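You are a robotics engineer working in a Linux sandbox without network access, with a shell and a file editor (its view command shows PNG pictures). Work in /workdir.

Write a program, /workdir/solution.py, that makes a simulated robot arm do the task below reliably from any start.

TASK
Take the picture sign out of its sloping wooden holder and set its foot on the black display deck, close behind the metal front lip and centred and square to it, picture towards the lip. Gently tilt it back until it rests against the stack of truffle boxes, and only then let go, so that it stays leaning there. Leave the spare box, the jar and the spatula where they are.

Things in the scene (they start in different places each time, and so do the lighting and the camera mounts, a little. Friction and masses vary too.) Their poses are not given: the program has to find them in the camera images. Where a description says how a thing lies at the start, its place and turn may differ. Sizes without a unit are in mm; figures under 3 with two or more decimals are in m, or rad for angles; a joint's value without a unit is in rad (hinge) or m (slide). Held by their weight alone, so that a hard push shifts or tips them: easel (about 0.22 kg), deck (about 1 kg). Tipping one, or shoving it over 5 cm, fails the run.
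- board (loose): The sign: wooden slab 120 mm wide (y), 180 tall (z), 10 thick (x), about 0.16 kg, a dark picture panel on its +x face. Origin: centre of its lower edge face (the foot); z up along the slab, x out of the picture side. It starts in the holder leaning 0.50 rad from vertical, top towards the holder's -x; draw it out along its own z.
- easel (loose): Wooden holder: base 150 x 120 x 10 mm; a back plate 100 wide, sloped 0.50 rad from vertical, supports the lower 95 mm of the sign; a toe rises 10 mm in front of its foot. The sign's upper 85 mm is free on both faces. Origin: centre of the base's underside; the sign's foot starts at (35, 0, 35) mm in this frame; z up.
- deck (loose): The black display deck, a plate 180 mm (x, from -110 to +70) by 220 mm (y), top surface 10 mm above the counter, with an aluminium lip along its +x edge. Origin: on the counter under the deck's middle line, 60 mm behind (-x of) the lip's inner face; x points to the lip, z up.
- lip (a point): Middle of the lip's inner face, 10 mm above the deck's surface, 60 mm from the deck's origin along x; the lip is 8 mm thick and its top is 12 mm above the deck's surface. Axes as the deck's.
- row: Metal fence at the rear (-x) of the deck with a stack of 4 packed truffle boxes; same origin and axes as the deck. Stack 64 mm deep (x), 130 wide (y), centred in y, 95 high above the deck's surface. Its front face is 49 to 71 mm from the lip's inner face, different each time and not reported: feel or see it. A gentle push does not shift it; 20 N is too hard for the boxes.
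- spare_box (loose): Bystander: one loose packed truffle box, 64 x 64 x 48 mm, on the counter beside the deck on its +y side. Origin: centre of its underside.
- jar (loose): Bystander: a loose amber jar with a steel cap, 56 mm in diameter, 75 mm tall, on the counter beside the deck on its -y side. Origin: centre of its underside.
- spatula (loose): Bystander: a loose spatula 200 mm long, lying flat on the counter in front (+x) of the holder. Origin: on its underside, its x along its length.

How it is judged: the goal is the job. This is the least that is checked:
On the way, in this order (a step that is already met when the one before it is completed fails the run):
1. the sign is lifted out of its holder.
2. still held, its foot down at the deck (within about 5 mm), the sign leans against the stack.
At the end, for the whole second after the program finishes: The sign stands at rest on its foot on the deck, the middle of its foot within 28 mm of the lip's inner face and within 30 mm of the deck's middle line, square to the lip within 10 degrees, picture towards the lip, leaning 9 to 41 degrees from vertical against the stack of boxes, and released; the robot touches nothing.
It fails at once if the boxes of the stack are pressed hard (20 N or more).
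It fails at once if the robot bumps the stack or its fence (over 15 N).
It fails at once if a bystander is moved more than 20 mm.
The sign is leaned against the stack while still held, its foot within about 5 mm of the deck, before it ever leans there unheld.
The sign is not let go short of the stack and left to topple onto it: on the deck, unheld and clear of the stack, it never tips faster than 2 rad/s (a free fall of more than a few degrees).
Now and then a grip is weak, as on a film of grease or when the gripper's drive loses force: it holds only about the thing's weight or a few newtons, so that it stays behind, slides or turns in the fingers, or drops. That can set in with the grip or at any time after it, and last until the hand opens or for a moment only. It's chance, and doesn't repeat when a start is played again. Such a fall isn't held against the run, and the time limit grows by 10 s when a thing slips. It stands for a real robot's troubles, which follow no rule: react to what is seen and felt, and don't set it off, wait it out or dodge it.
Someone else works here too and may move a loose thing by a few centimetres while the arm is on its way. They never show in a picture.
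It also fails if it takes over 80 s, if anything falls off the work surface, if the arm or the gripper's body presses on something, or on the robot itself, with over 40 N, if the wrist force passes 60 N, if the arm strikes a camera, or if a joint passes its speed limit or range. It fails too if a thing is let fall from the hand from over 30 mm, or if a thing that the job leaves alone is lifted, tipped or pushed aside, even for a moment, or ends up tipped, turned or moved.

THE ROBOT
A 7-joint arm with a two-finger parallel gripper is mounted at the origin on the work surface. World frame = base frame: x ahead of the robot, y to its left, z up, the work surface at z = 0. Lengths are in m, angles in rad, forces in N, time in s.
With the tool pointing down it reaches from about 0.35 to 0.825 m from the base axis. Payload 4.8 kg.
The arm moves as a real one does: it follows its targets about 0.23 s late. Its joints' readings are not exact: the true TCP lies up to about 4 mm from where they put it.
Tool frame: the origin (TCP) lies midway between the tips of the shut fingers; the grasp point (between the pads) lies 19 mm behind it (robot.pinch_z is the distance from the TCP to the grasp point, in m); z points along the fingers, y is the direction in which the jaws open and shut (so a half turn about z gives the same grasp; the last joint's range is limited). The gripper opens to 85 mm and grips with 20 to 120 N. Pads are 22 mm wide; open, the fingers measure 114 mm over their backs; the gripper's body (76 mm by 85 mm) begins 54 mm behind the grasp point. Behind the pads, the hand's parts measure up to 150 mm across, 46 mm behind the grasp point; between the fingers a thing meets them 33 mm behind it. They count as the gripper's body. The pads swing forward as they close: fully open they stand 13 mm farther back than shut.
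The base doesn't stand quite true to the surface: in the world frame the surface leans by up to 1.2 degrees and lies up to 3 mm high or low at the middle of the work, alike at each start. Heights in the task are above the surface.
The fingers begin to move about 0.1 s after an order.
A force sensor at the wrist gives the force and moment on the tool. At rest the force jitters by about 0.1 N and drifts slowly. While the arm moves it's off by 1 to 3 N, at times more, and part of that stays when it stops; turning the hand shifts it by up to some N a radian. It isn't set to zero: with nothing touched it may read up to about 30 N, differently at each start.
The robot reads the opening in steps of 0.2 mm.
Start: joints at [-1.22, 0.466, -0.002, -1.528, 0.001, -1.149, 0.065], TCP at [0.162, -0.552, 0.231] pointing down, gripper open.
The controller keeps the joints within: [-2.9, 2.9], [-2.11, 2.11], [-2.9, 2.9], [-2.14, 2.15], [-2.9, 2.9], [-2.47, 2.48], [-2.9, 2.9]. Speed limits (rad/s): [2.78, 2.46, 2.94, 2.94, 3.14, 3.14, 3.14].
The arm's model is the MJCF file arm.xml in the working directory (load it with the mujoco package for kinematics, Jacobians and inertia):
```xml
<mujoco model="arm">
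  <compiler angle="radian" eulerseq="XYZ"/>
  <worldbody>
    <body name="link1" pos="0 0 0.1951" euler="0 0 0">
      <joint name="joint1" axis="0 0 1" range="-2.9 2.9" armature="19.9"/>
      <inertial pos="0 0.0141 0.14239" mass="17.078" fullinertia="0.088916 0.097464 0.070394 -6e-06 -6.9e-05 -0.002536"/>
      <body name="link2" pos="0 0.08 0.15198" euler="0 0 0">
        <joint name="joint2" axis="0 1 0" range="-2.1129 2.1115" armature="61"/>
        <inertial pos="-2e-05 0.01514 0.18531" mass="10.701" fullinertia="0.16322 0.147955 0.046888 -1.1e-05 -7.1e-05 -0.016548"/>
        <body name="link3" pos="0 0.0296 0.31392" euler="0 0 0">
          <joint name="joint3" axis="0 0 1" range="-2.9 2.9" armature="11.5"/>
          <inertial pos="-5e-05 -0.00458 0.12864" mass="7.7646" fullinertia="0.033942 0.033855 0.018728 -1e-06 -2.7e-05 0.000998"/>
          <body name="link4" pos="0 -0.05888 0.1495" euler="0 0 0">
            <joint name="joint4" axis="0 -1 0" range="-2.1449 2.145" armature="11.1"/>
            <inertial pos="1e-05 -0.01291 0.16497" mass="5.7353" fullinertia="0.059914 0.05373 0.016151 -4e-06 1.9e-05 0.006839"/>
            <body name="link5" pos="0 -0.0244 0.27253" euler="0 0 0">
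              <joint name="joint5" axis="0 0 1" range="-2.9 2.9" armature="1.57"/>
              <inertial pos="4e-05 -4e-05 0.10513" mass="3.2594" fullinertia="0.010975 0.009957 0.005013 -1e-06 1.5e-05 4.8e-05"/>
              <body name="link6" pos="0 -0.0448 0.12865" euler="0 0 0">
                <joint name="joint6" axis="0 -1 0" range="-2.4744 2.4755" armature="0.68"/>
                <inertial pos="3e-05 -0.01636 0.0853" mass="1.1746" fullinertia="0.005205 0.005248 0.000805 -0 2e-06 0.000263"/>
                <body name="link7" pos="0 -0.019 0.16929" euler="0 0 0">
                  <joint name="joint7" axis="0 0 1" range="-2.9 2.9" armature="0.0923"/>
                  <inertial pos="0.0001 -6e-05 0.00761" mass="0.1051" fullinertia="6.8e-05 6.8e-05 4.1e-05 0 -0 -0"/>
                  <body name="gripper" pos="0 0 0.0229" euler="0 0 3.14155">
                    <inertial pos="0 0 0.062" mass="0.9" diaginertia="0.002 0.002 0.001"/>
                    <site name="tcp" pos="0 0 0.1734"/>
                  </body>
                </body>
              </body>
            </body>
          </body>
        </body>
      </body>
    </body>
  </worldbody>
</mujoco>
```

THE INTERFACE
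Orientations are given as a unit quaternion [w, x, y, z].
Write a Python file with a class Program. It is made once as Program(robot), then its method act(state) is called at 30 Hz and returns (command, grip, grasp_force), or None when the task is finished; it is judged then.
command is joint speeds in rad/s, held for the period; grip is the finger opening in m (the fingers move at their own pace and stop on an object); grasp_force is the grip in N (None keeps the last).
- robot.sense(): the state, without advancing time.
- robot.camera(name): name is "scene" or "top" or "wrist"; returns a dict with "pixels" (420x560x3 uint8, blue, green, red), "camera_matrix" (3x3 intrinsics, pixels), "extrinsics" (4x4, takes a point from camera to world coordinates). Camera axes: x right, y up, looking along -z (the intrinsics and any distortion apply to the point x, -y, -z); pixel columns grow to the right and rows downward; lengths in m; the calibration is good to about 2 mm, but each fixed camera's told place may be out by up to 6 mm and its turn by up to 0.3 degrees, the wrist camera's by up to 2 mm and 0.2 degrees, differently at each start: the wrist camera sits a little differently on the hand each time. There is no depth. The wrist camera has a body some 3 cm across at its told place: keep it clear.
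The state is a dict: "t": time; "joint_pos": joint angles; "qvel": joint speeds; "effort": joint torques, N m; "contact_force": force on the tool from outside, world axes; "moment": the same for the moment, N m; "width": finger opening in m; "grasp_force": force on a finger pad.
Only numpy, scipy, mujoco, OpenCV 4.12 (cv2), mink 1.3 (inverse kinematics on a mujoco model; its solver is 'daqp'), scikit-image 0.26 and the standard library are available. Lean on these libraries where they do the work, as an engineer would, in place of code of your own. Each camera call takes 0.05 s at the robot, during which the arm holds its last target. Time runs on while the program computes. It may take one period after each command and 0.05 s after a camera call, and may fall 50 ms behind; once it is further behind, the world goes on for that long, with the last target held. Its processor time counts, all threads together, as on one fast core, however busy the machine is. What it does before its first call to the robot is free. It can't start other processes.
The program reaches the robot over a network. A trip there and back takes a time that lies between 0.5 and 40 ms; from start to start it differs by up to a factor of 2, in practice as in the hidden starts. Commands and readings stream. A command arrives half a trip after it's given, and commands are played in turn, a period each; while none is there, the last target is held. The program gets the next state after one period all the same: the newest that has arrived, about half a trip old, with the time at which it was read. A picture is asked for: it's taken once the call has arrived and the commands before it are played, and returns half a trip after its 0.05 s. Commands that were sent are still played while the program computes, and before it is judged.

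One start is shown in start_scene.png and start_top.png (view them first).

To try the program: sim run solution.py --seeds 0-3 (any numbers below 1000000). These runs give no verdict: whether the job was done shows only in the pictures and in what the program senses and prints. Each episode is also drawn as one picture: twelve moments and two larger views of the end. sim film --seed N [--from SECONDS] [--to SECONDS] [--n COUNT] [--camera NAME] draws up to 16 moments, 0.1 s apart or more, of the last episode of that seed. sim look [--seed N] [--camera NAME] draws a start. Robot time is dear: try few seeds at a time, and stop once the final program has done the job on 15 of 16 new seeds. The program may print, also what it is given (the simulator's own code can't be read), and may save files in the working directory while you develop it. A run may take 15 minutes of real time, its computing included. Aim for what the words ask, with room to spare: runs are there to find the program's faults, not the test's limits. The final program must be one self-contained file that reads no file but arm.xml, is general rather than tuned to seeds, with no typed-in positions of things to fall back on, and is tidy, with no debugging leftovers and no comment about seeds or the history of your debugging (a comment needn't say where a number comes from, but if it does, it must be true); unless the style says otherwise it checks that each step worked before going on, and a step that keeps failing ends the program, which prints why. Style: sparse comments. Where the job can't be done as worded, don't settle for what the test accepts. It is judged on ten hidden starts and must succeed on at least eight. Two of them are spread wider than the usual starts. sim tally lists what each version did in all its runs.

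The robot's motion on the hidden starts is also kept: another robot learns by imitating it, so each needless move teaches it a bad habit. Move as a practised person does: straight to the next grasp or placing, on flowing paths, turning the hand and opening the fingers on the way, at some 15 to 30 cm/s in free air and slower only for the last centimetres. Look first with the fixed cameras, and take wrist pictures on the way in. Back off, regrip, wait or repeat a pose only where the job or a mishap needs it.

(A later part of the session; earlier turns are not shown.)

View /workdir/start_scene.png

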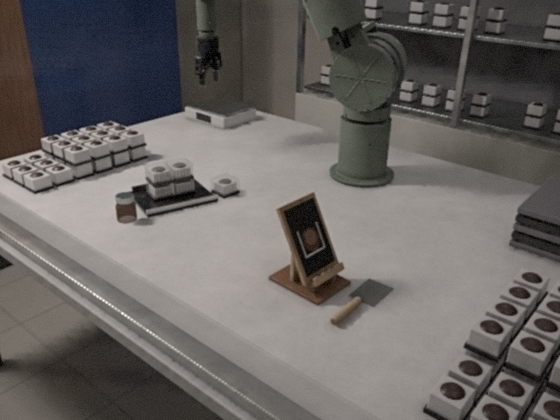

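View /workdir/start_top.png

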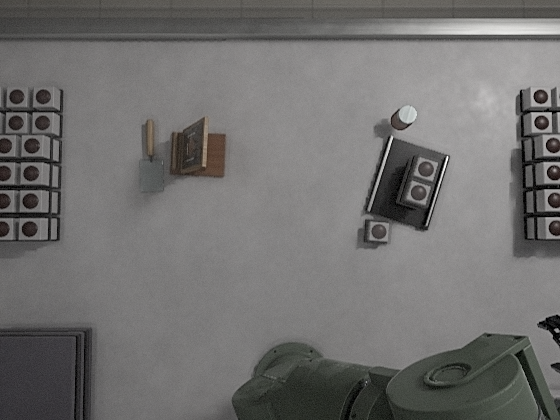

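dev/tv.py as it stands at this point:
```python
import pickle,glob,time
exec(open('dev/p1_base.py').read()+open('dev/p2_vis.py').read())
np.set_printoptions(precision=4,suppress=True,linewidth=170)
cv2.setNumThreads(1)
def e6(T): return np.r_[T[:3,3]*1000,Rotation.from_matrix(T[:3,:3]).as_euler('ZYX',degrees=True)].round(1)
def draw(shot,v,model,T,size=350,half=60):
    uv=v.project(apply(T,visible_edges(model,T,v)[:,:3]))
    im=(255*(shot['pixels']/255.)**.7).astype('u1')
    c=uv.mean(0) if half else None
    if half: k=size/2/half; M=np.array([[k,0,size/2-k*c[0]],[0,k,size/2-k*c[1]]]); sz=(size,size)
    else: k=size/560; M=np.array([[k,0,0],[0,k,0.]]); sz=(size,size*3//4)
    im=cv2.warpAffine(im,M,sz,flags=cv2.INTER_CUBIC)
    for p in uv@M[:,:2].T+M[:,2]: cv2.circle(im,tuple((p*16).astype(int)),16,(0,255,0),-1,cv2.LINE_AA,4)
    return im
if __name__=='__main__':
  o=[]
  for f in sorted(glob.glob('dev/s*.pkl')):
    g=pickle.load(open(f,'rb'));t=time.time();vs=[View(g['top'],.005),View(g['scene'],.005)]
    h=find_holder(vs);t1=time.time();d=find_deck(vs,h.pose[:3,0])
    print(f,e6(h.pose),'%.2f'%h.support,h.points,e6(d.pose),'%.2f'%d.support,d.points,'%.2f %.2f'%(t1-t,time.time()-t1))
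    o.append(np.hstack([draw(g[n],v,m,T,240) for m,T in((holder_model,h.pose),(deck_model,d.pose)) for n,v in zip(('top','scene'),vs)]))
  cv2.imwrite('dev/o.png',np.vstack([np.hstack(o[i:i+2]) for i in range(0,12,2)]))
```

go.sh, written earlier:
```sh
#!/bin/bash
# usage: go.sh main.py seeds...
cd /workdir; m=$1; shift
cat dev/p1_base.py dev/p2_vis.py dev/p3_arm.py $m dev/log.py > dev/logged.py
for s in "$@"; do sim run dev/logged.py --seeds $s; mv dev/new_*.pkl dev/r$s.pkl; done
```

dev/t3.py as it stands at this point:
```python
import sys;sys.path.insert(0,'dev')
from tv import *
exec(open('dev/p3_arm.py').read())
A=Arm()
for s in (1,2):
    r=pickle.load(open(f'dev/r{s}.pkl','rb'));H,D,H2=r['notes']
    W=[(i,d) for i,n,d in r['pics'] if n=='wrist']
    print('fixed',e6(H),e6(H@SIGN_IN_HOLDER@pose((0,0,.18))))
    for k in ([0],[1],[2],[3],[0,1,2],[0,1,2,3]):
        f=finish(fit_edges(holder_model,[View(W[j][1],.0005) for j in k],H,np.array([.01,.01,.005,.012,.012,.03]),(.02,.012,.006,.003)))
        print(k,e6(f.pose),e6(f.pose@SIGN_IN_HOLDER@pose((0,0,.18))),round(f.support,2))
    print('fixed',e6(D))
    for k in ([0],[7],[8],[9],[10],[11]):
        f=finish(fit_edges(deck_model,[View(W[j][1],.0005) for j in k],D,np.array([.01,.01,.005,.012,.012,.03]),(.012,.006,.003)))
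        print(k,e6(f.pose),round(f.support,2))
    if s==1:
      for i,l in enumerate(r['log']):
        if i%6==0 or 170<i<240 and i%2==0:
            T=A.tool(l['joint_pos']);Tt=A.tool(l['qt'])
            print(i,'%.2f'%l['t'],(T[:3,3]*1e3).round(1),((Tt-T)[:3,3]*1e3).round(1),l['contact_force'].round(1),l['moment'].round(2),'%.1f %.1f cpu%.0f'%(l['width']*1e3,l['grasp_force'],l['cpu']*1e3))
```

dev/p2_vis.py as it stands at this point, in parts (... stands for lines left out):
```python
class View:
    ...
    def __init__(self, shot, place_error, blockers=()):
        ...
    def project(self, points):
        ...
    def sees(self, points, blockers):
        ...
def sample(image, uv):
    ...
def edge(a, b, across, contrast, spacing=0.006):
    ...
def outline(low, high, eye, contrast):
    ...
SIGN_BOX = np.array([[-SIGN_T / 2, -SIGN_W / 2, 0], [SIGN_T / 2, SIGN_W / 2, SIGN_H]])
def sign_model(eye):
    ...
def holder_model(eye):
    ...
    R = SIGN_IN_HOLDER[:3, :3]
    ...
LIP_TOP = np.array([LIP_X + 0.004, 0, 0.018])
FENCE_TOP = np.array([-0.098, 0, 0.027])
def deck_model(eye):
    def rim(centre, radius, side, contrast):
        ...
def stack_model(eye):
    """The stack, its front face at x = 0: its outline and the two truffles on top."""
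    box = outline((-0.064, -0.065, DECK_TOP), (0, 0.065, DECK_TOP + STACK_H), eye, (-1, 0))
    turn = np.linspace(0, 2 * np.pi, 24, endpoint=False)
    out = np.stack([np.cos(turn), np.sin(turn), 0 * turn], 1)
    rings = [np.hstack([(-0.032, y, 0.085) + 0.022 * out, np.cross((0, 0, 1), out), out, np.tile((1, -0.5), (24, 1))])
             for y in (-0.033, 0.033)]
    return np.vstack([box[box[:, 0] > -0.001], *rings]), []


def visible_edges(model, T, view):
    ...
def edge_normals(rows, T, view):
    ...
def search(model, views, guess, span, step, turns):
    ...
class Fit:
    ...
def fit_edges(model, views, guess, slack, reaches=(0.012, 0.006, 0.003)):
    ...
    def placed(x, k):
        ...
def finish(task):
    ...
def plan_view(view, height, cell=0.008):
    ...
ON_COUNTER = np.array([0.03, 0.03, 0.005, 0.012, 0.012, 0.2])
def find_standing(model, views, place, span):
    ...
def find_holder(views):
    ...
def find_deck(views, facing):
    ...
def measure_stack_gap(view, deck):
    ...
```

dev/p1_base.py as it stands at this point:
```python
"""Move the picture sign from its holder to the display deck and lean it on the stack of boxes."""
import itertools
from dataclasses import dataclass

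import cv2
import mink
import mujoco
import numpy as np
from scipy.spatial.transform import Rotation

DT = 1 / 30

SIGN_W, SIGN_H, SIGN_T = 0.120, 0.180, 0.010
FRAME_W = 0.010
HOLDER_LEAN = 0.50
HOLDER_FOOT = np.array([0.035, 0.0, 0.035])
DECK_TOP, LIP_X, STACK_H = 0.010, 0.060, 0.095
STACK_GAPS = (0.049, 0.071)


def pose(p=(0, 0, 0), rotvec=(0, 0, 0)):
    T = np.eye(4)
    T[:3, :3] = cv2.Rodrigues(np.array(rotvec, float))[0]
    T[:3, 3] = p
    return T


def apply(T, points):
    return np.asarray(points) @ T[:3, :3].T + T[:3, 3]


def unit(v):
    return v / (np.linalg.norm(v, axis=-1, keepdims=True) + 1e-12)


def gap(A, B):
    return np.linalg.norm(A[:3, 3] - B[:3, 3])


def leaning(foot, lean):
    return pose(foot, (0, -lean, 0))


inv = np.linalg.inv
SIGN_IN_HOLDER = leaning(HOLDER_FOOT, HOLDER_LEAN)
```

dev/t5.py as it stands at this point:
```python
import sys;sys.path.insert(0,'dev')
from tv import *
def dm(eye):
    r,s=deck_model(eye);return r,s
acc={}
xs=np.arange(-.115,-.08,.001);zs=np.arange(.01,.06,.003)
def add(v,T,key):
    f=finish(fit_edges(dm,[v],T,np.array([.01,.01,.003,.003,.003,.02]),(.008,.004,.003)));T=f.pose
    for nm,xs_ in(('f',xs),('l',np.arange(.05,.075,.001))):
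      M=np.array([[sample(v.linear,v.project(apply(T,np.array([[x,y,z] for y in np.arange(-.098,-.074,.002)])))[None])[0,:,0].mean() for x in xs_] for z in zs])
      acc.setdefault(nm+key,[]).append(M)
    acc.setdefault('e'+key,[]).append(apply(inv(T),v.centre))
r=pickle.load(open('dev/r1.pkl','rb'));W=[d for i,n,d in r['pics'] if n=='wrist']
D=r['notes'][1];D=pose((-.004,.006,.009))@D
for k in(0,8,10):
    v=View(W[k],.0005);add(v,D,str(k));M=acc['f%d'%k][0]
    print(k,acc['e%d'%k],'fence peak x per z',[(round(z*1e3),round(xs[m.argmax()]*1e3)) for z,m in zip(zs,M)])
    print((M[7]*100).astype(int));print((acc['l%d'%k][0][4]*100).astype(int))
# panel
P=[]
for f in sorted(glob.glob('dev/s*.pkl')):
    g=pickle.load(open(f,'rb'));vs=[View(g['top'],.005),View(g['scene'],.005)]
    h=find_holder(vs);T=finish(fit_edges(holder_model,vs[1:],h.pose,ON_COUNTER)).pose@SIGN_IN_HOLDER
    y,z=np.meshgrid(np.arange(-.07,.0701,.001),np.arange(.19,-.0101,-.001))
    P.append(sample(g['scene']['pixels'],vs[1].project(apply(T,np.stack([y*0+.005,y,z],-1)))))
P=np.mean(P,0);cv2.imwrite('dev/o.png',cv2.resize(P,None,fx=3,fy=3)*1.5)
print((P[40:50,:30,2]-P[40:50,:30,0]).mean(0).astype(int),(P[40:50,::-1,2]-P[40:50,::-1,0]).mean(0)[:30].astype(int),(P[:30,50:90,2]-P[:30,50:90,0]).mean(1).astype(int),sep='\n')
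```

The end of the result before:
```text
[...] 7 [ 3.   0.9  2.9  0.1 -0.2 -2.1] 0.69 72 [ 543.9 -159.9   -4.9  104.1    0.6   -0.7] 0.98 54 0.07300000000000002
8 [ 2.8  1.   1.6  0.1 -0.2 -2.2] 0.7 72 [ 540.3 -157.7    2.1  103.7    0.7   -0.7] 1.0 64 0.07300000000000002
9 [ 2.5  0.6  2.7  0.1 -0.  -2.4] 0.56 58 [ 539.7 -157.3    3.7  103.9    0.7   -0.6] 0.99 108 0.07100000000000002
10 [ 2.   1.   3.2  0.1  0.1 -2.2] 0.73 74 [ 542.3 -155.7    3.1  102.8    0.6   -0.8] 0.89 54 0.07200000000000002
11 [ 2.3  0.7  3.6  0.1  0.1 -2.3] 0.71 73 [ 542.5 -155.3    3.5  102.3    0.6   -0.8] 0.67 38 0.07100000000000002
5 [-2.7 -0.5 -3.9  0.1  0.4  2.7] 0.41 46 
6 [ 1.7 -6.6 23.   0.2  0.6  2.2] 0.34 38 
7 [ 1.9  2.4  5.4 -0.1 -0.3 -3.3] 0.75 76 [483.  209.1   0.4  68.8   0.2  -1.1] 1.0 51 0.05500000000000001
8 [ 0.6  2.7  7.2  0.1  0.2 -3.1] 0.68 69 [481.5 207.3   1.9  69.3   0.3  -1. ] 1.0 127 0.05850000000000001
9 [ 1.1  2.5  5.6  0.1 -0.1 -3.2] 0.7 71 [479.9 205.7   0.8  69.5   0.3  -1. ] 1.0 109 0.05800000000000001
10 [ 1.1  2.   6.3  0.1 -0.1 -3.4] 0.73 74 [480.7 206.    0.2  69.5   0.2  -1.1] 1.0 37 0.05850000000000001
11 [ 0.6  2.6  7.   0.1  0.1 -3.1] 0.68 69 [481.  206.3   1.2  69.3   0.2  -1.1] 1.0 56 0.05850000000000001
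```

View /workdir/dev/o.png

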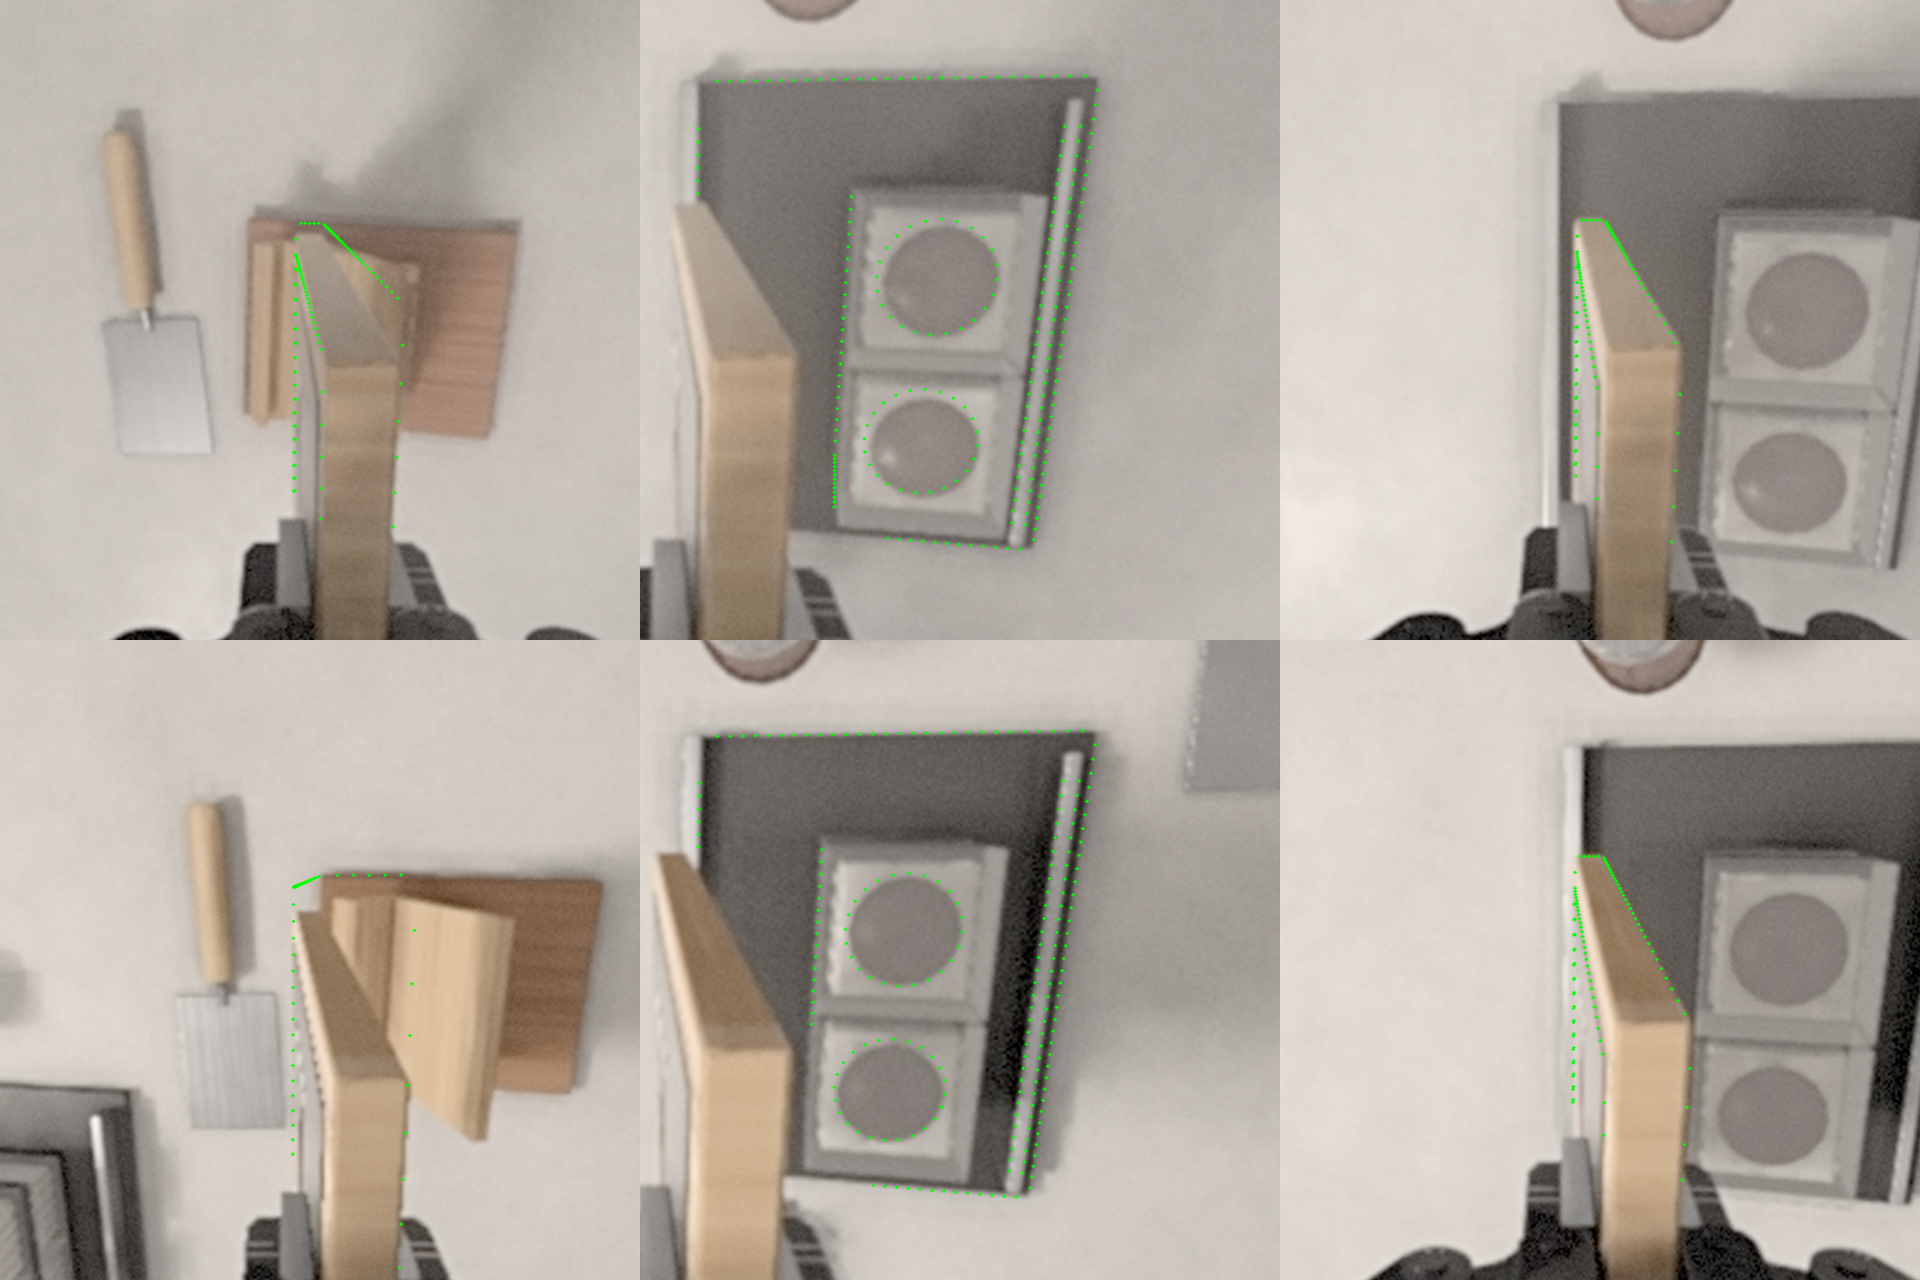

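```bash
cd /workdir; sed -i 's/(-0.032, y, 0.085) + 0.022/(-0.032, y, 0.08) + 0.021/; s/for y in (-0.033, 0.033)/for y in (-0.0325, 0.0325)/' dev/p2_vis.py
cat > dev/p4_main.py <<'E'


# ---------------------------------------------------------------- the job

OPEN, RELEASE, GRIP_FORCE = 0.056, 0.032, 25.0
GRASP_DEPTH = 0.021
CARRY_HEIGHT, CARRY_LEAN = 0.15, 0.3
FOOT_TO_LIP = 0.011
TILT_RUN = 0.19
SHOULDER, WRIST_TO_TCP, WRIST_REACH = np.array([0, 0, 0.347]), 0.3656, (0.45, 0.83)


class Abort(Exception):
    """The job cannot go on."""


class Mishap(Exception):
    """A step went wrong and is worth another try."""


def resting_lean(stack_gap):
    return np.arctan2(stack_gap - FOOT_TO_LIP - SIGN_T / 2, STACK_H)


def on_deck(deck, lean, height=0.0):
    """The sign standing on the rear edge of its foot, just behind the lip."""
    heel = (LIP_X - FOOT_TO_LIP - SIGN_T / 2, 0, DECK_TOP + height)
    return deck @ leaning(heel, lean) @ pose((SIGN_T / 2, 0, 0))


def overhead(sign):
    T = sign @ pose(rotvec=(0, np.arcsin(sign[2, 0]) - CARRY_LEAN, 0))
    T[2, 3] = CARRY_HEIGHT
    return T


def hand_boxes(tool, width):
    boxes = [(tool, np.array([-0.022, -0.075, -0.16]), np.array([0.022, 0.075, -0.036]))]
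    for y in (-width / 2 - 0.02, width / 2):
        boxes.append((tool, np.array([-0.013, y, -0.05]), np.array([0.013, y + 0.02, 0.002])))
    return boxes


class Program:
    def __init__(self, robot):
        cv2.setNumThreads(1)
        self.robot = robot
        self.arm = Arm()
        self.opening = 0.085
        self.holding = False
        self.loads = deque(maxlen=18)
        self.script = self.run()

    def act(self, state):
        self.state = state
        self.loads.append(np.r_[state["contact_force"], state["moment"]])
        try:
            next(self.script)
        except StopIteration:
            return None
        except Abort as reason:
            print(f"Stopped at {state['t']:.1f} s: {reason}")
            return None
        return self.arm.step(), self.opening, GRIP_FORCE

    def note(self,*a):
        print('%.2f'%self.state['t'],*[(np.r_[x[:3,3]*1e3,np.degrees(to_coords(x)[3:])].round(1).tolist() if isinstance(x,np.ndarray) and x.shape==(4,4) else np.round(x,4) if not isinstance(x,str) and x is not None else x) for x in a]) #DEV

    def run(self):
        self.arm.start(self.state["joint_pos"], np.eye(4))
        self.survey()
        self.arm.start(self.state["joint_pos"], self.choose_grasp(self.holder @ SIGN_IN_HOLDER))
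        yield from self.reach()
        yield from self.grasp()
        yield from self.carry()
        yield from self.set_down()
        yield from self.tilt()
        yield from self.release()

    # ---- sensing

    def wrist_view(self):
        shot = self.robot.camera("wrist")
        state = self.robot.sense()
        tool = self.arm.tool(state["joint_pos"])
        if not hasattr(self, "mount"):
            pass
        view = View(shot, 0.0003)
        view.tool = shot["extrinsics"] @ inv(self.mount)
        view.blockers = hand_boxes(view.tool, state["width"])
        return view

    def survey(self):
        views = [View(self.robot.camera(name), 0.005) for name in ("top", "scene")]
        self.mount = inv(self.arm.tool(self.state["joint_pos"])) @ self.robot.camera("wrist")["extrinsics"]
        holder = find_holder(views)
        deck = find_deck(views, holder.pose[:3, 0])
        self.note('survey',holder.pose,holder.support,deck.pose,deck.support) #DEV
        if min(holder.support, deck.support) < 0.55:
            raise Abort("the fixed cameras do not show the sign in its holder and the deck")
        self.holder = holder.pose
        self.deck = pose(deck.pose[:3, 3]) @ pose(rotvec=np.cross(deck.pose[:3, 2], holder.pose[:3, 2])) @ pose(-deck.pose[:3, 3]) @ deck.pose

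    def track(self, model, view, guess, tilt_slack):
        """Follow a thing on the counter, also if someone has moved it."""
        slack = np.array([0.01, 0.01, 0.004, tilt_slack, tilt_slack, 0.03])
        fit = yield from fit_edges(model, [view], guess, slack)
        if fit.support < 0.7:
            rough = yield from search(model, [view], guess, 0.06, 0.006, np.linspace(-0.36, 0.36, 9))
            moved = yield from fit_edges(model, [view], rough[0][1], slack, (0.008, 0.003))
            self.note(' search',fit.support,moved.support,moved.pose) #DEV
            if moved.support > fit.support + 0.1:
                fit = moved
        self.note(model.__name__,fit.pose,fit.support,fit.points) #DEV
        return fit

    def load_change(self):
        """Force and moment now, against what they were a moment ago."""
        loads = np.array(self.loads)
        return loads[-1] - np.median(loads[:-4], axis=0)

    def wait(self, left=0.0, extra=0.0):
        while self.arm.remaining > left:
            yield
        for _ in range(round(extra / DT)):
            yield

    # ---- steps

    def choose_grasp(self, sign):
        """The sign's frame in the tool's; the hand is skewed in the sign's plane only where reach needs it."""
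        stations = [sign, sign @ pose((0.03, 0, 0.11)), overhead(sign), on_deck(self.deck, 0.15, CARRY_HEIGHT),
                    on_deck(self.deck, 0.15), on_deck(self.deck, 0.52), on_deck(self.deck, 0.52) @ pose((0, 0, 0.06))]

        def tool_in_sign(skew):
            pads = pose((0, 0, SIGN_H - GRASP_DEPTH + 0.012 * abs(skew)), (skew, 0, 0))
            return pads @ pose(rotvec=np.array([1, -1, 0]) * np.pi / np.sqrt(2)) @ pose((0, 0, self.robot.pinch_z))

        def strain(skew):
            wrists = [apply(T @ tool_in_sign(skew), (0, 0, -WRIST_TO_TCP)) for T in stations]
            reach = np.linalg.norm(np.array(wrists) - SHOULDER, axis=1)
            return max(0, WRIST_REACH[0] - reach.min(), reach.max() - WRIST_REACH[1]) + 0.01 * abs(skew)

        skew = min(np.linspace(-0.4, 0.4, 17), key=strain)
        self.note('skew',skew,strain(skew)) #DEV
        return inv(tool_in_sign(skew))

    def reach(self):
        arm = self.arm
        self.opening = OPEN
        sign = self.holder @ SIGN_IN_HOLDER
        arm.then(sign @ pose((0.025, 0, 0.11)), 0.28)
        arm.then(sign @ pose((0, 0, 0.055)), 0.15, overlap=0.4)
        for left, tilt_slack in ((1.15, 0.008), (0.3, 0.002)):
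            yield from self.wait(left)
            fit = yield from self.track(holder_model, self.wrist_view(), self.holder, tilt_slack)
            self.holder = fit.pose
            sign = self.holder @ SIGN_IN_HOLDER
            arm.add(sign @ pose((0, 0, 0.055)), 0.45, 0.25)
        arm.then(sign, 0.1, ramp=0.35, overlap=0.4)
        yield from self.wait(0, 0.1)
        fit = yield from self.track(holder_model, self.wrist_view(), self.holder, 0.002)

    def grasp(self):
        self.opening = 0.0
        for _ in range(45):
            yield
            if self.state["grasp_force"] > 0.6 * GRIP_FORCE or self.state["width"] < 0.004:
                break
        yield from self.wait(0, 0.07)
        self.note('grasp',self.state['width'],self.state['grasp_force'],self.load_change()) #DEV

    def check_grip(self, view, first=False):
        slack = np.array([0.002, 0.01, 0.01, 0.05, 0.004, 0.004])
        fit = yield from fit_edges(sign_model, [view], view.tool @ self.arm.frame, slack, (0.006, 0.003, 0.002))
        self.note('inhand',inv(view.tool@self.arm.frame)@fit.pose,fit.support,fit.points,self.state['width'],self.state['grasp_force']) #DEV
        if fit.support > 0.5:
            self.arm.carry(inv(view.tool) @ fit.pose)
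        view.blockers.append((view.tool @ self.arm.frame, *(SIGN_BOX + [[-0.002], [0.002]])))

    def carry(self):
        arm = self.arm
        drawn = arm.goal @ pose((0.003, 0, 0.05))
        self.lean = resting_lean(np.mean(STACK_GAPS))
        arm.then(drawn, 0.12, ramp=0.35)
        arm.then(overhead(drawn), 0.2, overlap=0.4)
        arm.then(on_deck(self.deck, self.lean - TILT_RUN, CARRY_HEIGHT - DECK_TOP), 0.27, overlap=0.4)
        arm.then(on_deck(self.deck, self.lean - TILT_RUN, 0.06), 0.15, overlap=0.3)
        for left in (1.2, 0.55):
            yield from self.wait(left)
            view = self.wrist_view()
            yield from self.check_grip(view)
            fit = yield from self.track(deck_model, view, self.deck, 0.003)
            if fit.support > 0.7 and fit.points > 50:
                self.deck = fit.pose
                stack_gap = measure_stack_gap(view, self.deck)
                self.note('gap',stack_gap) #DEV
                self.lean = resting_lean(stack_gap or np.mean(STACK_GAPS))
            arm.add(on_deck(self.deck, self.lean - TILT_RUN, 0.06), 0.5, 0.25)

    def set_down(self):
        arm = self.arm
        arm.then(on_deck(self.deck, self.lean - TILT_RUN, 0.007), 0.1, overlap=0.4)
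        arm.then(on_deck(self.deck, self.lean - TILT_RUN, -0.015), 0.006, ramp=0.1, overlap=0.1)
        self.note('descend') #DEV
        yield from self.wait(3.55)
        trail = deque(maxlen=8)
        while arm.remaining > 0:
            trail.append(arm.here)
            if self.load_change()[2] > 3:
                break
            yield
        self.note('touch',inv(self.deck)@arm.tool(self.state['joint_pos'])@arm.frame,inv(self.deck)@trail[0]) #DEV
        self.free_load = np.median(np.array(self.loads)[:-4], axis=0)
        arm.halt()
        arm.add(trail[0], 0.1, 0.05)
        yield from self.wait(0, 0.3)

    def tilt(self):
        arm = self.arm
        arm.carry(arm.frame @ pose((-SIGN_T / 2, 0, 0)))
        arm.add(arm.here @ pose(rotvec=(0, -0.3, 0)), 2.8, 0.3)
        self.note('tilt',np.degrees(self.lean)) #DEV
        trail = deque(maxlen=6)
        while arm.remaining > 0:
            trail.append(arm.here)
            if self.load_change()[3:] @ -self.deck[:3, 1] > 0.7:
                break
            if self.loads[-1][2] - self.free_load[2] > 4:
                arm.origin[2] += 0.00006
            yield
        self.note('stack',inv(self.deck)@arm.tool(self.state['joint_pos'])@arm.frame) #DEV
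        arm.halt()
        arm.add(trail[0], 0.1, 0.05)
        yield from self.wait(0, 0.6)
        self.wrist_view() #DEV

    def release(self):
        self.opening = RELEASE
        yield from self.wait(0, 0.5)
        self.wrist_view() #DEV
        self.arm.then(self.arm.here @ pose((0, 0, 0.07)), 0.15)
        yield from self.wait(0, 0.2)
        self.wrist_view();self.robot.camera('scene') #DEV
E
sed -i 's/^from dataclasses/from collections import deque\nfrom dataclasses/' dev/p1_base.py
cat > dev/show.py <<'E'
import sys;sys.path.insert(0,'dev')
from tv import *
exec(open('dev/p3_arm.py').read())
A=Arm();r=pickle.load(open(f'dev/r{sys.argv[1]}.pkl','rb'));t0,t1,k=map(float,sys.argv[2:5])
for i,l in enumerate(r['log']):
    if t0<=l['t']<=t1 and i%k==0:
        T=A.tool(l['joint_pos'])@l['frame'];Tt=A.tool(l['qt'])@l['frame'];R=T[:3,:3]
        print('%.2f'%l['t'],e6(T)[[0,1,2,4]],(e6(Tt)-e6(T))[[0,1,2,4]].round(1),l['contact_force'].round(1),'My %.2f'%(l['moment']@R[:,1]),'Mx %.2f'%(l['moment']@R[:,0]),'%.1f %.1f cpu%.0f'%(l['width']*1e3,l['grasp_force'],l['cpu']*1e3))
E
dev/go.sh dev/p4_main.py 0 3
```

```text
seed 0: stopped at 13.09 s: the force at the wrist passed 60 N (13.09 s, 0.12 s of it while the program computed)
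  peaks (forces smoothed over 0.04 s; joint_speed as a share of its limit): {'wrist_N': 61.78, 'joint_speed': 0.35}
  printed:
    0.00 survey [702.6, -62.0, 3.4, 94.9, 0.3, -0.4] 0.9319 [592.4, 308.8, 4.4, 66.3, 0.0, -0.1] 0.9253
    0.00 skew 0.0 0.0
    2.72 holder_model [701.4, -58.4, 2.6, 95.1, 0.3, -0.5] 0.7424 98
    3.97  search 0.6182 0.6182 [701.3, -61.5, 6.2, 95.2, 0.3, -0.4]
    3.97 holder_model [701.3, -61.5, 6.0, 95.2, 0.3, -0.4] 0.6182 102
    5.55  search 0.5185 0.5046 [703.2, -61.6, 8.8, 93.5, 0.3, -0.5]
    5.55 holder_model [701.5, -61.8, 6.2, 94.6, 0.3, -0.4] 0.5185 56
    6.05 grasp 0.0096 30.0519 [ 0.0629  0.1997 -1.7499 -0.2211 -0.0408 -0.0041]
    8.33 inhand [0.6, 1.8, -1.6, 0.0, -0.0, 0.1] 0.7196 77 0.0096 30.0141
    8.43 deck_model [591.9, 306.6, 7.3, 66.5, 0.1, -0.5] 1.0 49
    9.05 inhand [-0.1, 0.1, -1.8, -0.0, -0.1, -0.0] 0.7009 75 0.0096 30.0591
    9.15 deck_model [586.4, 309.9, 3.6, 66.4, 0.1, -0.5] 1.0 132
    9.15 gap 0.052
    9.15 descend
    12.32 touch [49.7, -0.5, 7.0, 0.0, -10.0, -0.1] [48.9, -0.0, 6.1, 0.0, -9.9, -0.0]
    12.72 tilt 20.7541
seed 0 drawn, picture: /workdir/pics/film_17_0.png
1 run
seed 3: stopped at 13.75 s: the force at the wrist passed 60 N (13.75 s, 0.11 s of it while the program computed)
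  peaks (forces smoothed over 0.04 s; joint_speed as a share of its limit): {'wrist_N': 60.99, 'joint_speed': 0.31}
  printed:
    0.00 survey [475.5, 256.5, 1.0, 71.8, 0.3, -0.3] 0.9815 [533.9, -261.6, -0.8, 89.1, 1.1, -1.1] 0.9483
    0.00 skew 0.1 0.001
    3.24 holder_model [473.1, 262.8, 2.2, 72.3, 0.2, -0.4] 0.8209 55
    4.49  search 0.6519 0.5525 [472.7, 261.8, -1.5, 71.8, 0.2, -0.4]
    4.49 holder_model [472.4, 262.1, -2.8, 72.4, 0.3, -0.4] 0.6519 118
    6.08  search 0.5984 0.3 [477.4, 264.9, 9.6, 79.1, 0.4, -0.4]
    6.08 holder_model [473.2, 261.5, -0.7, 72.1, 0.3, -0.5] 0.5984 73
    6.58 grasp 0.0096 29.6063 [ 0.2903 -1.607   4.2157  0.2688 -0.0939 -0.0537]
    9.16 inhand [1.0, -0.8, 2.3, 0.0, -0.0, -0.0] 0.6667 76 0.0096 28.6926
    9.26 deck_model [530.8, -254.9, 2.5, 89.2, 0.4, -0.2] 0.9747 77
    9.26 gap 0.072
    9.88 inhand [0.0, -0.4, 2.1, -0.0, 0.1, 0.2] 0.6549 74 0.0096 28.7271
    9.97 deck_model [530.7, -253.5, 5.1, 89.2, 0.4, -0.3] 1.0 139
    9.97 gap 0.0705
    9.97 descend
    12.51 touch [47.9, -0.4, 11.3, 0.0, -18.9, -0.1] [48.7, 0.0, 10.7, -0.0, -19.0, -0.0]
    12.91 tilt 29.8422
    13.54 stack [46.0, 0.3, 9.4, 0.2, -20.5, -0.1]
seed 3 drawn, picture: /workdir/pics/film_18_3.png
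1 run
mv: cannot stat 'dev/new_*.pkl': No such file or directory
mv: cannot stat 'dev/new_*.pkl': No such file or directory
```

```bash
cd /workdir; cat > dev/t8.py <<'E'
import sys;sys.path.insert(0,'dev')
from tv import *
r=pickle.load(open('dev/r1.pkl','rb'));L=r['log']
for i in list(range(0,14))+list(range(112,182,2))+list(range(300,400,2)):
    l=L[i];print(i,'%.3f'%l['t'],'v',(l['out'][0]*1e3).round(0) if l['out'] else '', 'err',((l['qt']-l['joint_pos'])*1e3).round(1),'qd',(l['qvel']*1e3).round(0))
E
python dev/t8.py | sed 's/  */ /g'
```

```text
0 0.000 v [-12. -7. 20. -8. -9. 1. 8.] err [-0.4 -0.2 0.7 -0.3 -0.3 0. 0.3] qd [-1. -0. 1. 1. 1. 1. 0.]
1 0.225 v [ 7. -12. 14. -14. 0. 3. 4.] err [-0.2 -0.6 1.1 -0.7 -0.3 0.1 0.4] qd [-0. -0. -0. -0. -1. 0. 0.]
2 0.258 v [ 35. -25. 12. -30. 12. 6. 2.] err [ 1. -1.5 1.6 -1.7 0.1 0.3 0.5] qd [ 0. 0. -0. 0. 1. 0. -0.]
3 0.292 v [ 73. -45. 14. -52. 28. 11. -0.] err [ 3.4 -2.9 2. -3.5 1. 0.7 0.5] qd [-0. -0. 0. 0. -0. 0. 0.]
4 0.325 v [118. -68. 17. -80. 46. 16. -2.] err [ 7.4 -5.2 2.6 -6.1 2.6 1.2 0.4] qd [ 0. -0. -0. 0. -0. -1. 1.]
5 0.358 v [ 167. -95. 21. -110. 66. 22. -4.] err [12.9 -8.4 3.3 -9.8 4.8 2. 0.3] qd [ 0. 0. 0. 0. -0. -1. -0.]
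6 0.392 v [ 217. -121. 27. -141. 87. 28. -6.] err [ 20.1 -12.4 4.2 -14.5 7.7 2.9 0.1] qd [ 0. -5. -0. 0. 0. -0. -0.]
7 0.425 v [ 265. -145. 33. -168. 107. 33. -8.] err [ 29. -16.9 5.3 -20.1 11.3 4. -0.2] qd [ -0. -11. 0. -0. 0. -0. 0.]
8 0.458 v [ 307. -166. 39. -189. 124. 36. -10.] err [ 39. -21.9 6.6 -26.4 15.4 5.2 -0.5] qd [ 17. -22. -0. -0. 0. 1. -0.]
9 0.492 v [ 343. -180. 42. -204. 140. 38. -13.] err [ 49.4 -27. 8. -33.2 20.1 6.5 -0.9] qd [ 48. -35. -1. -0. -1. -1. -0.]
10 0.525 v [ 369. -187. 42. -209. 152. 37. -16.] err [ 59.4 -31.8 9.4 -40.1 25.1 7.7 -1.5] qd [ 89. -53. 0. -4. 0. 1. -0.]
11 0.558 v [ 385. -187. 38. -207. 160. 36. -20.] err [ 68.5 -35.9 10.5 -46.3 30.3 8.9 -2.1] qd [134. -73. 11. -43. 27. 1. -0.]
12 0.592 v [ 392. -180. 30. -197. 165. 33. -24.] err [ 76.3 -39.1 10.9 -50.6 33.9 10. -2.9] qd [182. -96. 25. -94. 85. 0. 0.]
13 0.625 v [ 396. -173. 23. -187. 169. 30. -28.] err [ 82.6 -41.3 10.7 -52.8 36. 10.9 -3.9] qd [ 227. -119. 37. -147. 123. 16. -0.]
112 4.075 v [ -6. 110. -3. -74. 64. 148. -129.] err [ 0.9 35. -2.1 -34. 21.6 50.6 -42.3] qd [ 1. 182. -14. -131. 87. 205. -168.]
114 4.142 v [ -2. 61. -5. -38. 36. 79. -71.] err [ 0.7 28.7 -1.8 -27.3 18.5 43.1 -36.5] qd [ -0. 154. -7. -154. 89. 206. -170.]
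116 4.208 v [ 1. 21. -4. -11. 13. 25. -24.] err [ 0.8 21.3 -1.7 -18.7 14. 32.5 -27.9] qd [ -0. 128. -6. -131. 79. 184. -153.]
118 4.275 v [ 2. 2. -3. 0. 2. 1. -2.] err [ 0.9 13.9 -1.5 -11.4 9.5 21.7 -18.9] qd [ -0. 103. -7. -90. 63. 147. -123.]
120 4.342 v [ 1. 0. -1. 0. 0. -0. -0.] err [ 1. 8. -1.1 -6.7 6. 13.4 -11.9] qd [ 0. 72. -5. -52. 44. 102. -88.]
122 4.408 v [ 0. 0. -0. 0. 0. -0. -0.] err [ 1. 4.3 -0.7 -4.2 3.6 8. -7.2] qd [ 0. 39. -5. -24. 28. 64. -56.]
124 4.475 v [ 0. 0. -0. 0. 0. -0. -0.] err [ 1. 2.6 -0.4 -3. 2.2 4.6 -4.2] qd [ -0. 12. -4. -13. 17. 39. -35.]
126 4.542 v [ 0. 0. -0. 0. 0. -0. -0.] err [ 1. 2.4 -0.2 -2.4 1.3 2.6 -2.4] qd [ 0. -0. -2. -8. 10. 22. -21.]
128 4.608 v [ 0. 0. -0. 0. 0. -0. -0.] err [ 1. 2.4 -0.1 -1.9 0.8 1.5 -1.4] qd [ -0. 0. -1. -6. 6. 13. -12.]
130 4.675 v [ 0. 0. -0. 0. 0. -0. -0.] err [ 1. 2.4 -0. -1.6 0.5 0.8 -0.8] qd [ 0. -0. -1. -5. 4. 7. -6.]
132 4.742 v [ 0. 0. -0. 0. 0. -0. -0.] err [ 0.8 2.4 0. -1.3 0.3 0.4 -0.4] qd [ 7. -0. -0. -4. 1. 4. -4.]
134 4.808 v [ 0. 0. -0. 0. 0. -0. -0.] err [ 0.3 2.4 0. -1. 0.2 0.2 -0.2] qd [ 7. -0. 0. -2. 1. 3. -2.]
136 4.875 v [ 0. 0. -0. 0. 0. -0. -0.] err [-0.1 2.4 0. -0.9 0.1 0.1 -0.1] qd [ 4. -1. -0. -1. 0. -0. -1.]
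138 4.992 v [ 3. 7. 1. 1. -0. 5. 1.] err [-0.1 2.6 0.1 -0.8 0.1 0.2 0. ] qd [ 0. 2. 1. 1. -0. -1. -0.]
140 5.058 v [18. 34. 4. 5. -0. 23. 6.] err [ 0.8 4. 0.3 -0.5 0.1 1.4 0.4] qd [-0. 6. 0. 0. -0. -0. 0.]
142 5.125 v [42. 75. 7. 13. 0. 50. 14.] err [3.2 7.7 0.7 0.2 0.1 4.2 1.2] qd [ 0. 10. -0. -0. -0. 3. -0.]
144 5.192 v [ 68. 121. 8. 22. 2. 78. 21.] err [ 7.3 14.2 1.2 1.6 0.2 8.5 2.5] qd [ 1. 16. -1. 0. 0. 11. -0.]
146 5.258 v [ 89. 158. 8. 33. 3. 99. 27.] err [12.2 22.8 1.8 3.6 0.3 13.6 4.2] qd [19. 29. -0. 0. 1. 27. 0.]
148 5.325 v [101. 178. 5. 41. 5. 106. 30.] err [17. 31.7 2.2 6.2 0.7 18.2 6.2] qd [38. 55. -0. 0. -0. 45. 1.]
150 5.392 v [103. 182. 2. 47. 7. 103. 30.] err [20.6 38.9 2.4 9.2 1.1 21.4 8.1] qd [58. 92. -1. -0. -1. 66. -0.]
152 5.458 v [103. 184. 1. 51. 7. 100. 30.] err [23. 43.6 2.4 12.6 1.6 23.2 9. ] qd [ 77. 134. 1. 0. 0. 81. 48.]
154 5.525 v [102. 185. 0. 55. 8. 97. 30.] err [24.2 45.7 2.4 16.2 2.1 24. 8.8] qd [ 89. 169. 0. -1. -0. 91. 29.]
156 5.592 v [ 98. 181. -1. 58. 8. 90. 30.] err [24.6 45.9 2.4 19.7 2.3 24. 8.5] qd [ 97. 190. 0. 19. 21. 93. 32.]
158 5.658 v [ 85. 154. -5. 53. 9. 73. 24.] err [23.9 43.7 2.2 20.4 1.4 22.9 8.1] qd [100. 198. 0. 69. 13. 97. 32.]
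160 5.725 v [ 63. 111. -8. 40. 8. 49. 16.] err [21.9 38.8 1.7 17.7 1.7 20.2 7.2] qd [ 98. 192. -0. 91. 2. 94. 31.]
162 5.792 v [38. 63. -9. 24. 7. 26. 7.] err [18.3 31.4 1.1 13.7 1.9 16.3 5.7] qd [ 94. 178. 1. 84. 7. 85. 29.]
164 5.858 v [16. 23. -7. 10. 5. 8. 1.] err [13.8 22.5 0.6 9.5 1.7 11.8 4.1] qd [ 83. 152. 0. 64. 8. 71. 24.]
166 5.925 v [ 4. 3. -5. 2. 3. -1. -2.] err [ 9.2 13.8 0.2 6.1 1.4 7.7 2.6] qd [ 66. 119. 0. 45. 7. 54. 18.]
168 5.992 v [ 1. 0. -2. 1. 1. -0. -1.] err [5.6 7.3 0.1 3.7 1.1 4.7 1.5] qd [47. 77. 0. 30. 6. 36. 12.]
170 6.058 v [ 0. 0. -1. 0. 0. -0. -0.] err [3.1 3.5 0. 2.1 0.8 2.7 0.9] qd [28. 37. -0. 19. 5. 24. 7.]
172 6.125 v [ 0. 0. -0. 0. 0. -0. -0.] err [1.8 2.1 0. 1.1 0.5 1.5 0.5] qd [14. 6. -0. 12. 3. 13. 4.]
174 6.192 v [ 0. 0. -0. 0. 0. -0. -0.] err [1.1 2.1 0. 0.4 0.3 0.9 0.3] qd [ 6. 0. -1. 8. 2. 9. 2.]
176 6.258 v [ 0. 0. -0. 0. 0. -0. -0.] err [ 0.9 2.1 0. -0.1 0.2 0.5 0.2] qd [ 2. -0. 1. 5. 1. 4. 1.]
178 6.375 v [ 0. 0. -0. 0. 0. -0. -0.] err [ 0.6 2.1 0. -0.4 0.1 0.2 0.1] qd [ 1. -0. -1. 2. 0. 1. 1.]
180 6.442 v [ 0. 0. -0. 0. 0. -0. -0.] err [ 0.5 2.1 0. -0.5 0.1 0.1 0.1] qd [ 1. -0. 1. -0. 1. 2. -0.]
300 10.650 v [-3. 3. -2. 4. 1. -2. -8.] err [-35.4 24.9 2.3 21.9 -4.4 -14.4 -59.1] qd [-257. 103. 0. 141. -27. -89. -359.]
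302 10.717 v [ 1. 0. -1. 0. 0. -0. -0.] err [-20.5 18.7 2.2 13.6 -2.9 -9.2 -38.3] qd [-185. 85. -0. 107. -19. -65. -268.]
304 10.783 v [ 0. 0. -0. 0. 0. -0. -0.] err [-10.7 13.6 2.2 7.8 -1.8 -5.6 -23.5] qd [-108. 69. -0. 68. -13. -44. -173.]
306 10.850 v [ 0. 0. -0. 0. 0. -0. -0.] err [ -5.6 9.5 1.9 4.3 -1.1 -3.3 -14.1] qd [ -51. 53. 11. 37. -7. -28. -109.]
308 10.917 v [ 0. 0. -0. 0. 0. -0. -0.] err [-3.5 6.5 1. 2.5 -0.8 -1.9 -8.4] qd [-18. 37. 13. 19. -4. -17. -65.]
310 10.983 v [ 0. 0. -0. 0. 0. -0. -0.] err [-2.8 4.5 0.3 1.5 -0.6 -1.1 -5. ] qd [ -5. 24. 6. 10. -3. -9. -39.]
312 11.050 v [ 0. 0. -0. 0. 0. -0. -0.] err [-2.5 3.3 0.1 0.9 -0.4 -0.6 -3. ] qd [ -3. 13. 1. 8. -3. -5. -23.]
314 11.117 v [ 0. 0. -0. 0. 0. -0. -0.] err [-2.3 2.7 0.1 0.4 -0.2 -0.4 -1.8] qd [ -5. 7. -0. 7. -1. -2. -13.]
316 11.183 v [ 0. 0. -0. 0. 0. -0. -0.] err [-1.9 2.4 0.1 0. -0.1 -0.2 -1.1] qd [-6. 3. -1. 5. -1. -3. -8.]
318 11.250 v [ 0. 0. -0. 0. 0. -0. -0.] err [-1.4 2.2 0.1 -0.3 -0.1 -0.1 -0.7] qd [-7. 3. -0. 3. -1. -2. -5.]
320 11.317 v [-0. 1. -0. -1. 0. 2. -0.] err [-1. 1.9 0.1 -0.5 -0. -0. -0.4] qd [-6. 4. 0. 2. -1. -0. -3.]
322 11.533 v [ -1. 12. -1. -22. 1. 33. -8.] err [-0.3 1.6 0. -1.6 0.1 1.6 -0.5] qd [-2. 3. 0. 1. -0. -0. -1.]
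324 11.600 v [ -4. 36. -3. -65. 4. 98. -24.] err [-0.4 3.4 -0.1 -5.2 0.3 6.9 -1.8] qd [-1. 2. 0. -1. -0. 1. -0.]
326 11.667 v [ -9. 67. -4. -117. 6. 179. -44.] err [ -0.8 7.2 -0.4 -12.1 0.7 17.5 -4.2] qd [-1. 3. 0. -1. -0. 1. -5.]
328 11.733 v [ -13. 99. -4. -161. 9. 254. -61.] err [ -1.6 12.9 -0.6 -22.2 1.2 33.3 -7.5] qd [ -2. 10. 0. -0. -0. -1. -13.]
330 11.800 v [ -17. 123. -2. -186. 11. 301. -73.] err [ -2.5 19.6 -0.8 -34.2 1.9 52.2 -11. ] qd [ -4. 25. -0. 0. 0. 58. -24.]
332 11.867 v [ -20. 134. -0. -185. 12. 312. -75.] err [ -3.4 26. -0.8 -46.1 2.7 63.1 -13.9] qd [ -8. 49. 0. -38. -0. 199. -38.]
334 11.933 v [ -20. 139. 1. -176. 12. 308. -74.] err [ -4.1 31. -0.7 -52. 3.5 69.5 -15.9] qd [ -11. 79. -0. -144. -0. 225. -51.]
336 12.000 v [ -19. 131. 2. -152. 11. 276. -67.] err [ -4.5 33.6 -0.6 -50.4 4.2 72.4 -16.8] qd [ -15. 111. 1. -212. 1. 262. -60.]
338 12.067 v [ -16. 104. 3. -114. 9. 213. -51.] err [ -4.5 32.8 -0.4 -44. 4.9 69.6 -16.2] qd [ -18. 136. 0. -220. 1. 282. -64.]
340 12.133 v [-10. 68. 3. -70. 5. 134. -32.] err [ -4.1 28.4 -0.2 -35.5 5.3 61. -14.3] qd [ -19. 147. -0. -192. -0. 280. -65.]
342 12.200 v [ -5. 31. 2. -32. 2. 61. -14.] err [ -3.2 21.3 -0.1 -26.6 5.5 48.2 -11.3] qd [ -18. 143. 0. -156. 0. 257. -59.]
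344 12.267 v [-2. 6. 1. -7. 0. 13. -3.] err [ -2.2 13.3 0. -18.3 5.5 34. -8. ] qd [ -16. 120. 0. -119. 1. 211. -49.]
346 12.333 v [-0. -0. 0. -0. -0. 0. 0.] err [ -1.3 6.4 0.1 -11.5 5.5 21.9 -5.1] qd [-12. 84. -1. -85. 1. 156. -36.]
348 12.400 v [-0. -0. 0. -0. -0. 0. 0.] err [-0.7 2.1 0.1 -7. 5.2 13.3 -3.1] qd [ -8. 44. -0. -53. 24. 103. -24.]
350 12.467 v [-0. -0. 0. -0. -0. 0. 0.] err [-0.3 0.4 0.1 -4.3 3.1 7.9 -1.8] qd [ -3. 8. 0. -29. 27. 64. -15.]
352 12.533 v [-0. -0. 0. -0. -0. 0. 0.] err [-0.2 0.4 0.1 -3. 2. 4.6 -1. ] qd [ -1. 1. 0. -13. 7. 38. -9.]
354 12.600 v [-0. -0. 0. -0. -0. 0. 0.] err [-0.2 0.4 0.1 -2.4 1.7 2.6 -0.6] qd [ 0. 0. 0. -7. 5. 23. -5.]
356 12.667 v [-0. -0. 0. -0. -0. 0. 0.] err [-0.2 0.4 0.1 -2. 1.2 1.5 -0.3] qd [ 1. 0. -0. -7. 6. 12. -3.]
358 12.733 v [-0. -0. 0. -0. -0. 0. 0.] err [-0.2 0.4 0.1 -1.6 0.9 0.8 -0.2] qd [-1. 0. 0. -5. 4. 6. -2.]
360 12.850 v [ 0. 5. -0. -6. 1. 10. -2.] err [-0.1 0.5 0.1 -1.3 0.6 0.7 -0.1] qd [-1. 0. -0. -3. 2. 2. -1.]
362 12.917 v [ 0. 24. -1. -29. 3. 52. -10.] err [-0.1 1.7 0. -2.6 0.6 3.2 -0.6] qd [-1. 0. -0. -1. 2. 1. -1.]
364 12.983 v [ 0. 53. -1. -63. 7. 114. -22.] err [-0. 4.8 -0. -6.1 0.9 9.5 -1.8] qd [-0. 0. 0. -3. 1. 6. -1.]
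366 13.050 v [ -0. 85. -1. -98. 12. 180. -35.] err [ 0. 9.9 -0.1 -11.7 1.5 19.4 -3.8] qd [ 0. 0. -0. -10. 2. 26. -5.]
368 13.117 v [ -1. 113. -1. -123. 15. 233. -45.] err [ -0. 17. -0.2 -18.4 2.3 31.4 -6.1] qd [ 0. -0. -0. -28. 5. 60. -11.]
370 13.183 v [ -1. 130. 0. -131. 17. 257. -50.] err [ -0.1 25.2 -0.1 -24.4 3. 42.8 -8.3] qd [ -0. 14. -0. -53. 7. 105. -20.]
372 13.250 v [ -2. 129. 1. -121. 17. 246. -49.] err [ -0.2 31.7 -0.1 -28.3 3.6 51. -9.9] qd [ 1. 52. 0. -81. 10. 153. -30.]
374 13.317 v [ -2. 111. 1. -97. 15. 205. -41.] err [ -0.3 34.5 -0. -28.9 3.9 53.9 -10.6] qd [ -0. 98. 0. -105. 13. 191. -36.]
376 13.383 v [ -1. 80. 1. -66. 11. 143. -29.] err [ -0.4 32.5 0. -26.3 3.7 50.9 -10.1] qd [ -0. 136. 0. -118. 15. 212. -41.]
378 13.450 v [ -1. 44. 0. -35. 6. 78. -16.] err [ -0.4 26.2 0.1 -21.3 3.2 43. -8.6] qd [ -0. 153. -0. -116. 16. 210. -41.]
380 13.517 v [ -0. 15. 0. -12. 2. 26. -5.] err [ -0.5 17.5 0.1 -15.2 2.4 32.3 -6.5] qd [ -0. 146. -0. -99. 14. 185. -37.]
382 13.583 v [ 0. 1. -0. -1. 0. 1. -0.] err [-0.4 8.9 0.1 -9.6 1.6 21.6 -4.4] qd [ 0. 115. -0. -73. 11. 146. -28.]
384 13.650 v [ 0. 0. -0. 0. 0. -0. -0.] err [-0.4 2.8 0.1 -5.6 1. 13.4 -2.7] qd [ 0. 69. 0. -46. 7. 101. -20.]
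386 13.717 v [ 0. 0. -0. 0. 0. -0. -0.] err [-0.4 -0.3 0.1 -3.4 0.6 8. -1.6] qd [ 0. 24. 0. -24. 4. 65. -13.]
388 13.783 v [ 0. 0. -0. 0. 0. -0. -0.] err [-0.2 -0.7 0.1 -2.3 0.4 4.6 -1. ] qd [ -6. -1. -0. -10. 2. 39. -8.]
390 13.850 v [ 0. 0. -0. 0. 0. -0. -0.] err [ 0.2 -0.8 0.1 -1.9 0.3 2.6 -0.5] qd [-5. 1. 0. -4. 1. 24. -4.]
392 13.917 v [ 0. 0. -0. 0. 0. -0. -0.] err [ 0.4 -0.8 0.1 -1.7 0.2 1.4 -0.3] qd [-1. 0. 1. -3. 1. 13. -3.]
394 13.983 v [ 0. 0. -0. 0. 0. -0. -0.] err [ 0.4 -0.8 0.1 -1.4 0.1 0.8 -0.2] qd [ 0. 0. 0. -4. 1. 7. -1.]
396 14.050 v err [ 0.4 -0.8 0.1 -1.1 0.1 0.4 -0.1] qd [ 0. 1. -0. -3. -0. 3. -1.]
Traceback (most recent call last):
  File "/workdir/dev/t8.py", line 5, in <module>
    l=L[i];print(i,'%.3f'%l['t'],'v',(l['out'][0]*1e3).round(0) if l['out'] else '', 'err',((l['qt']-l['joint_pos'])*1e3).round(1),'qd',(l['qvel']*1e3).round(0))
      ~^^^
IndexError: list index out of range
```

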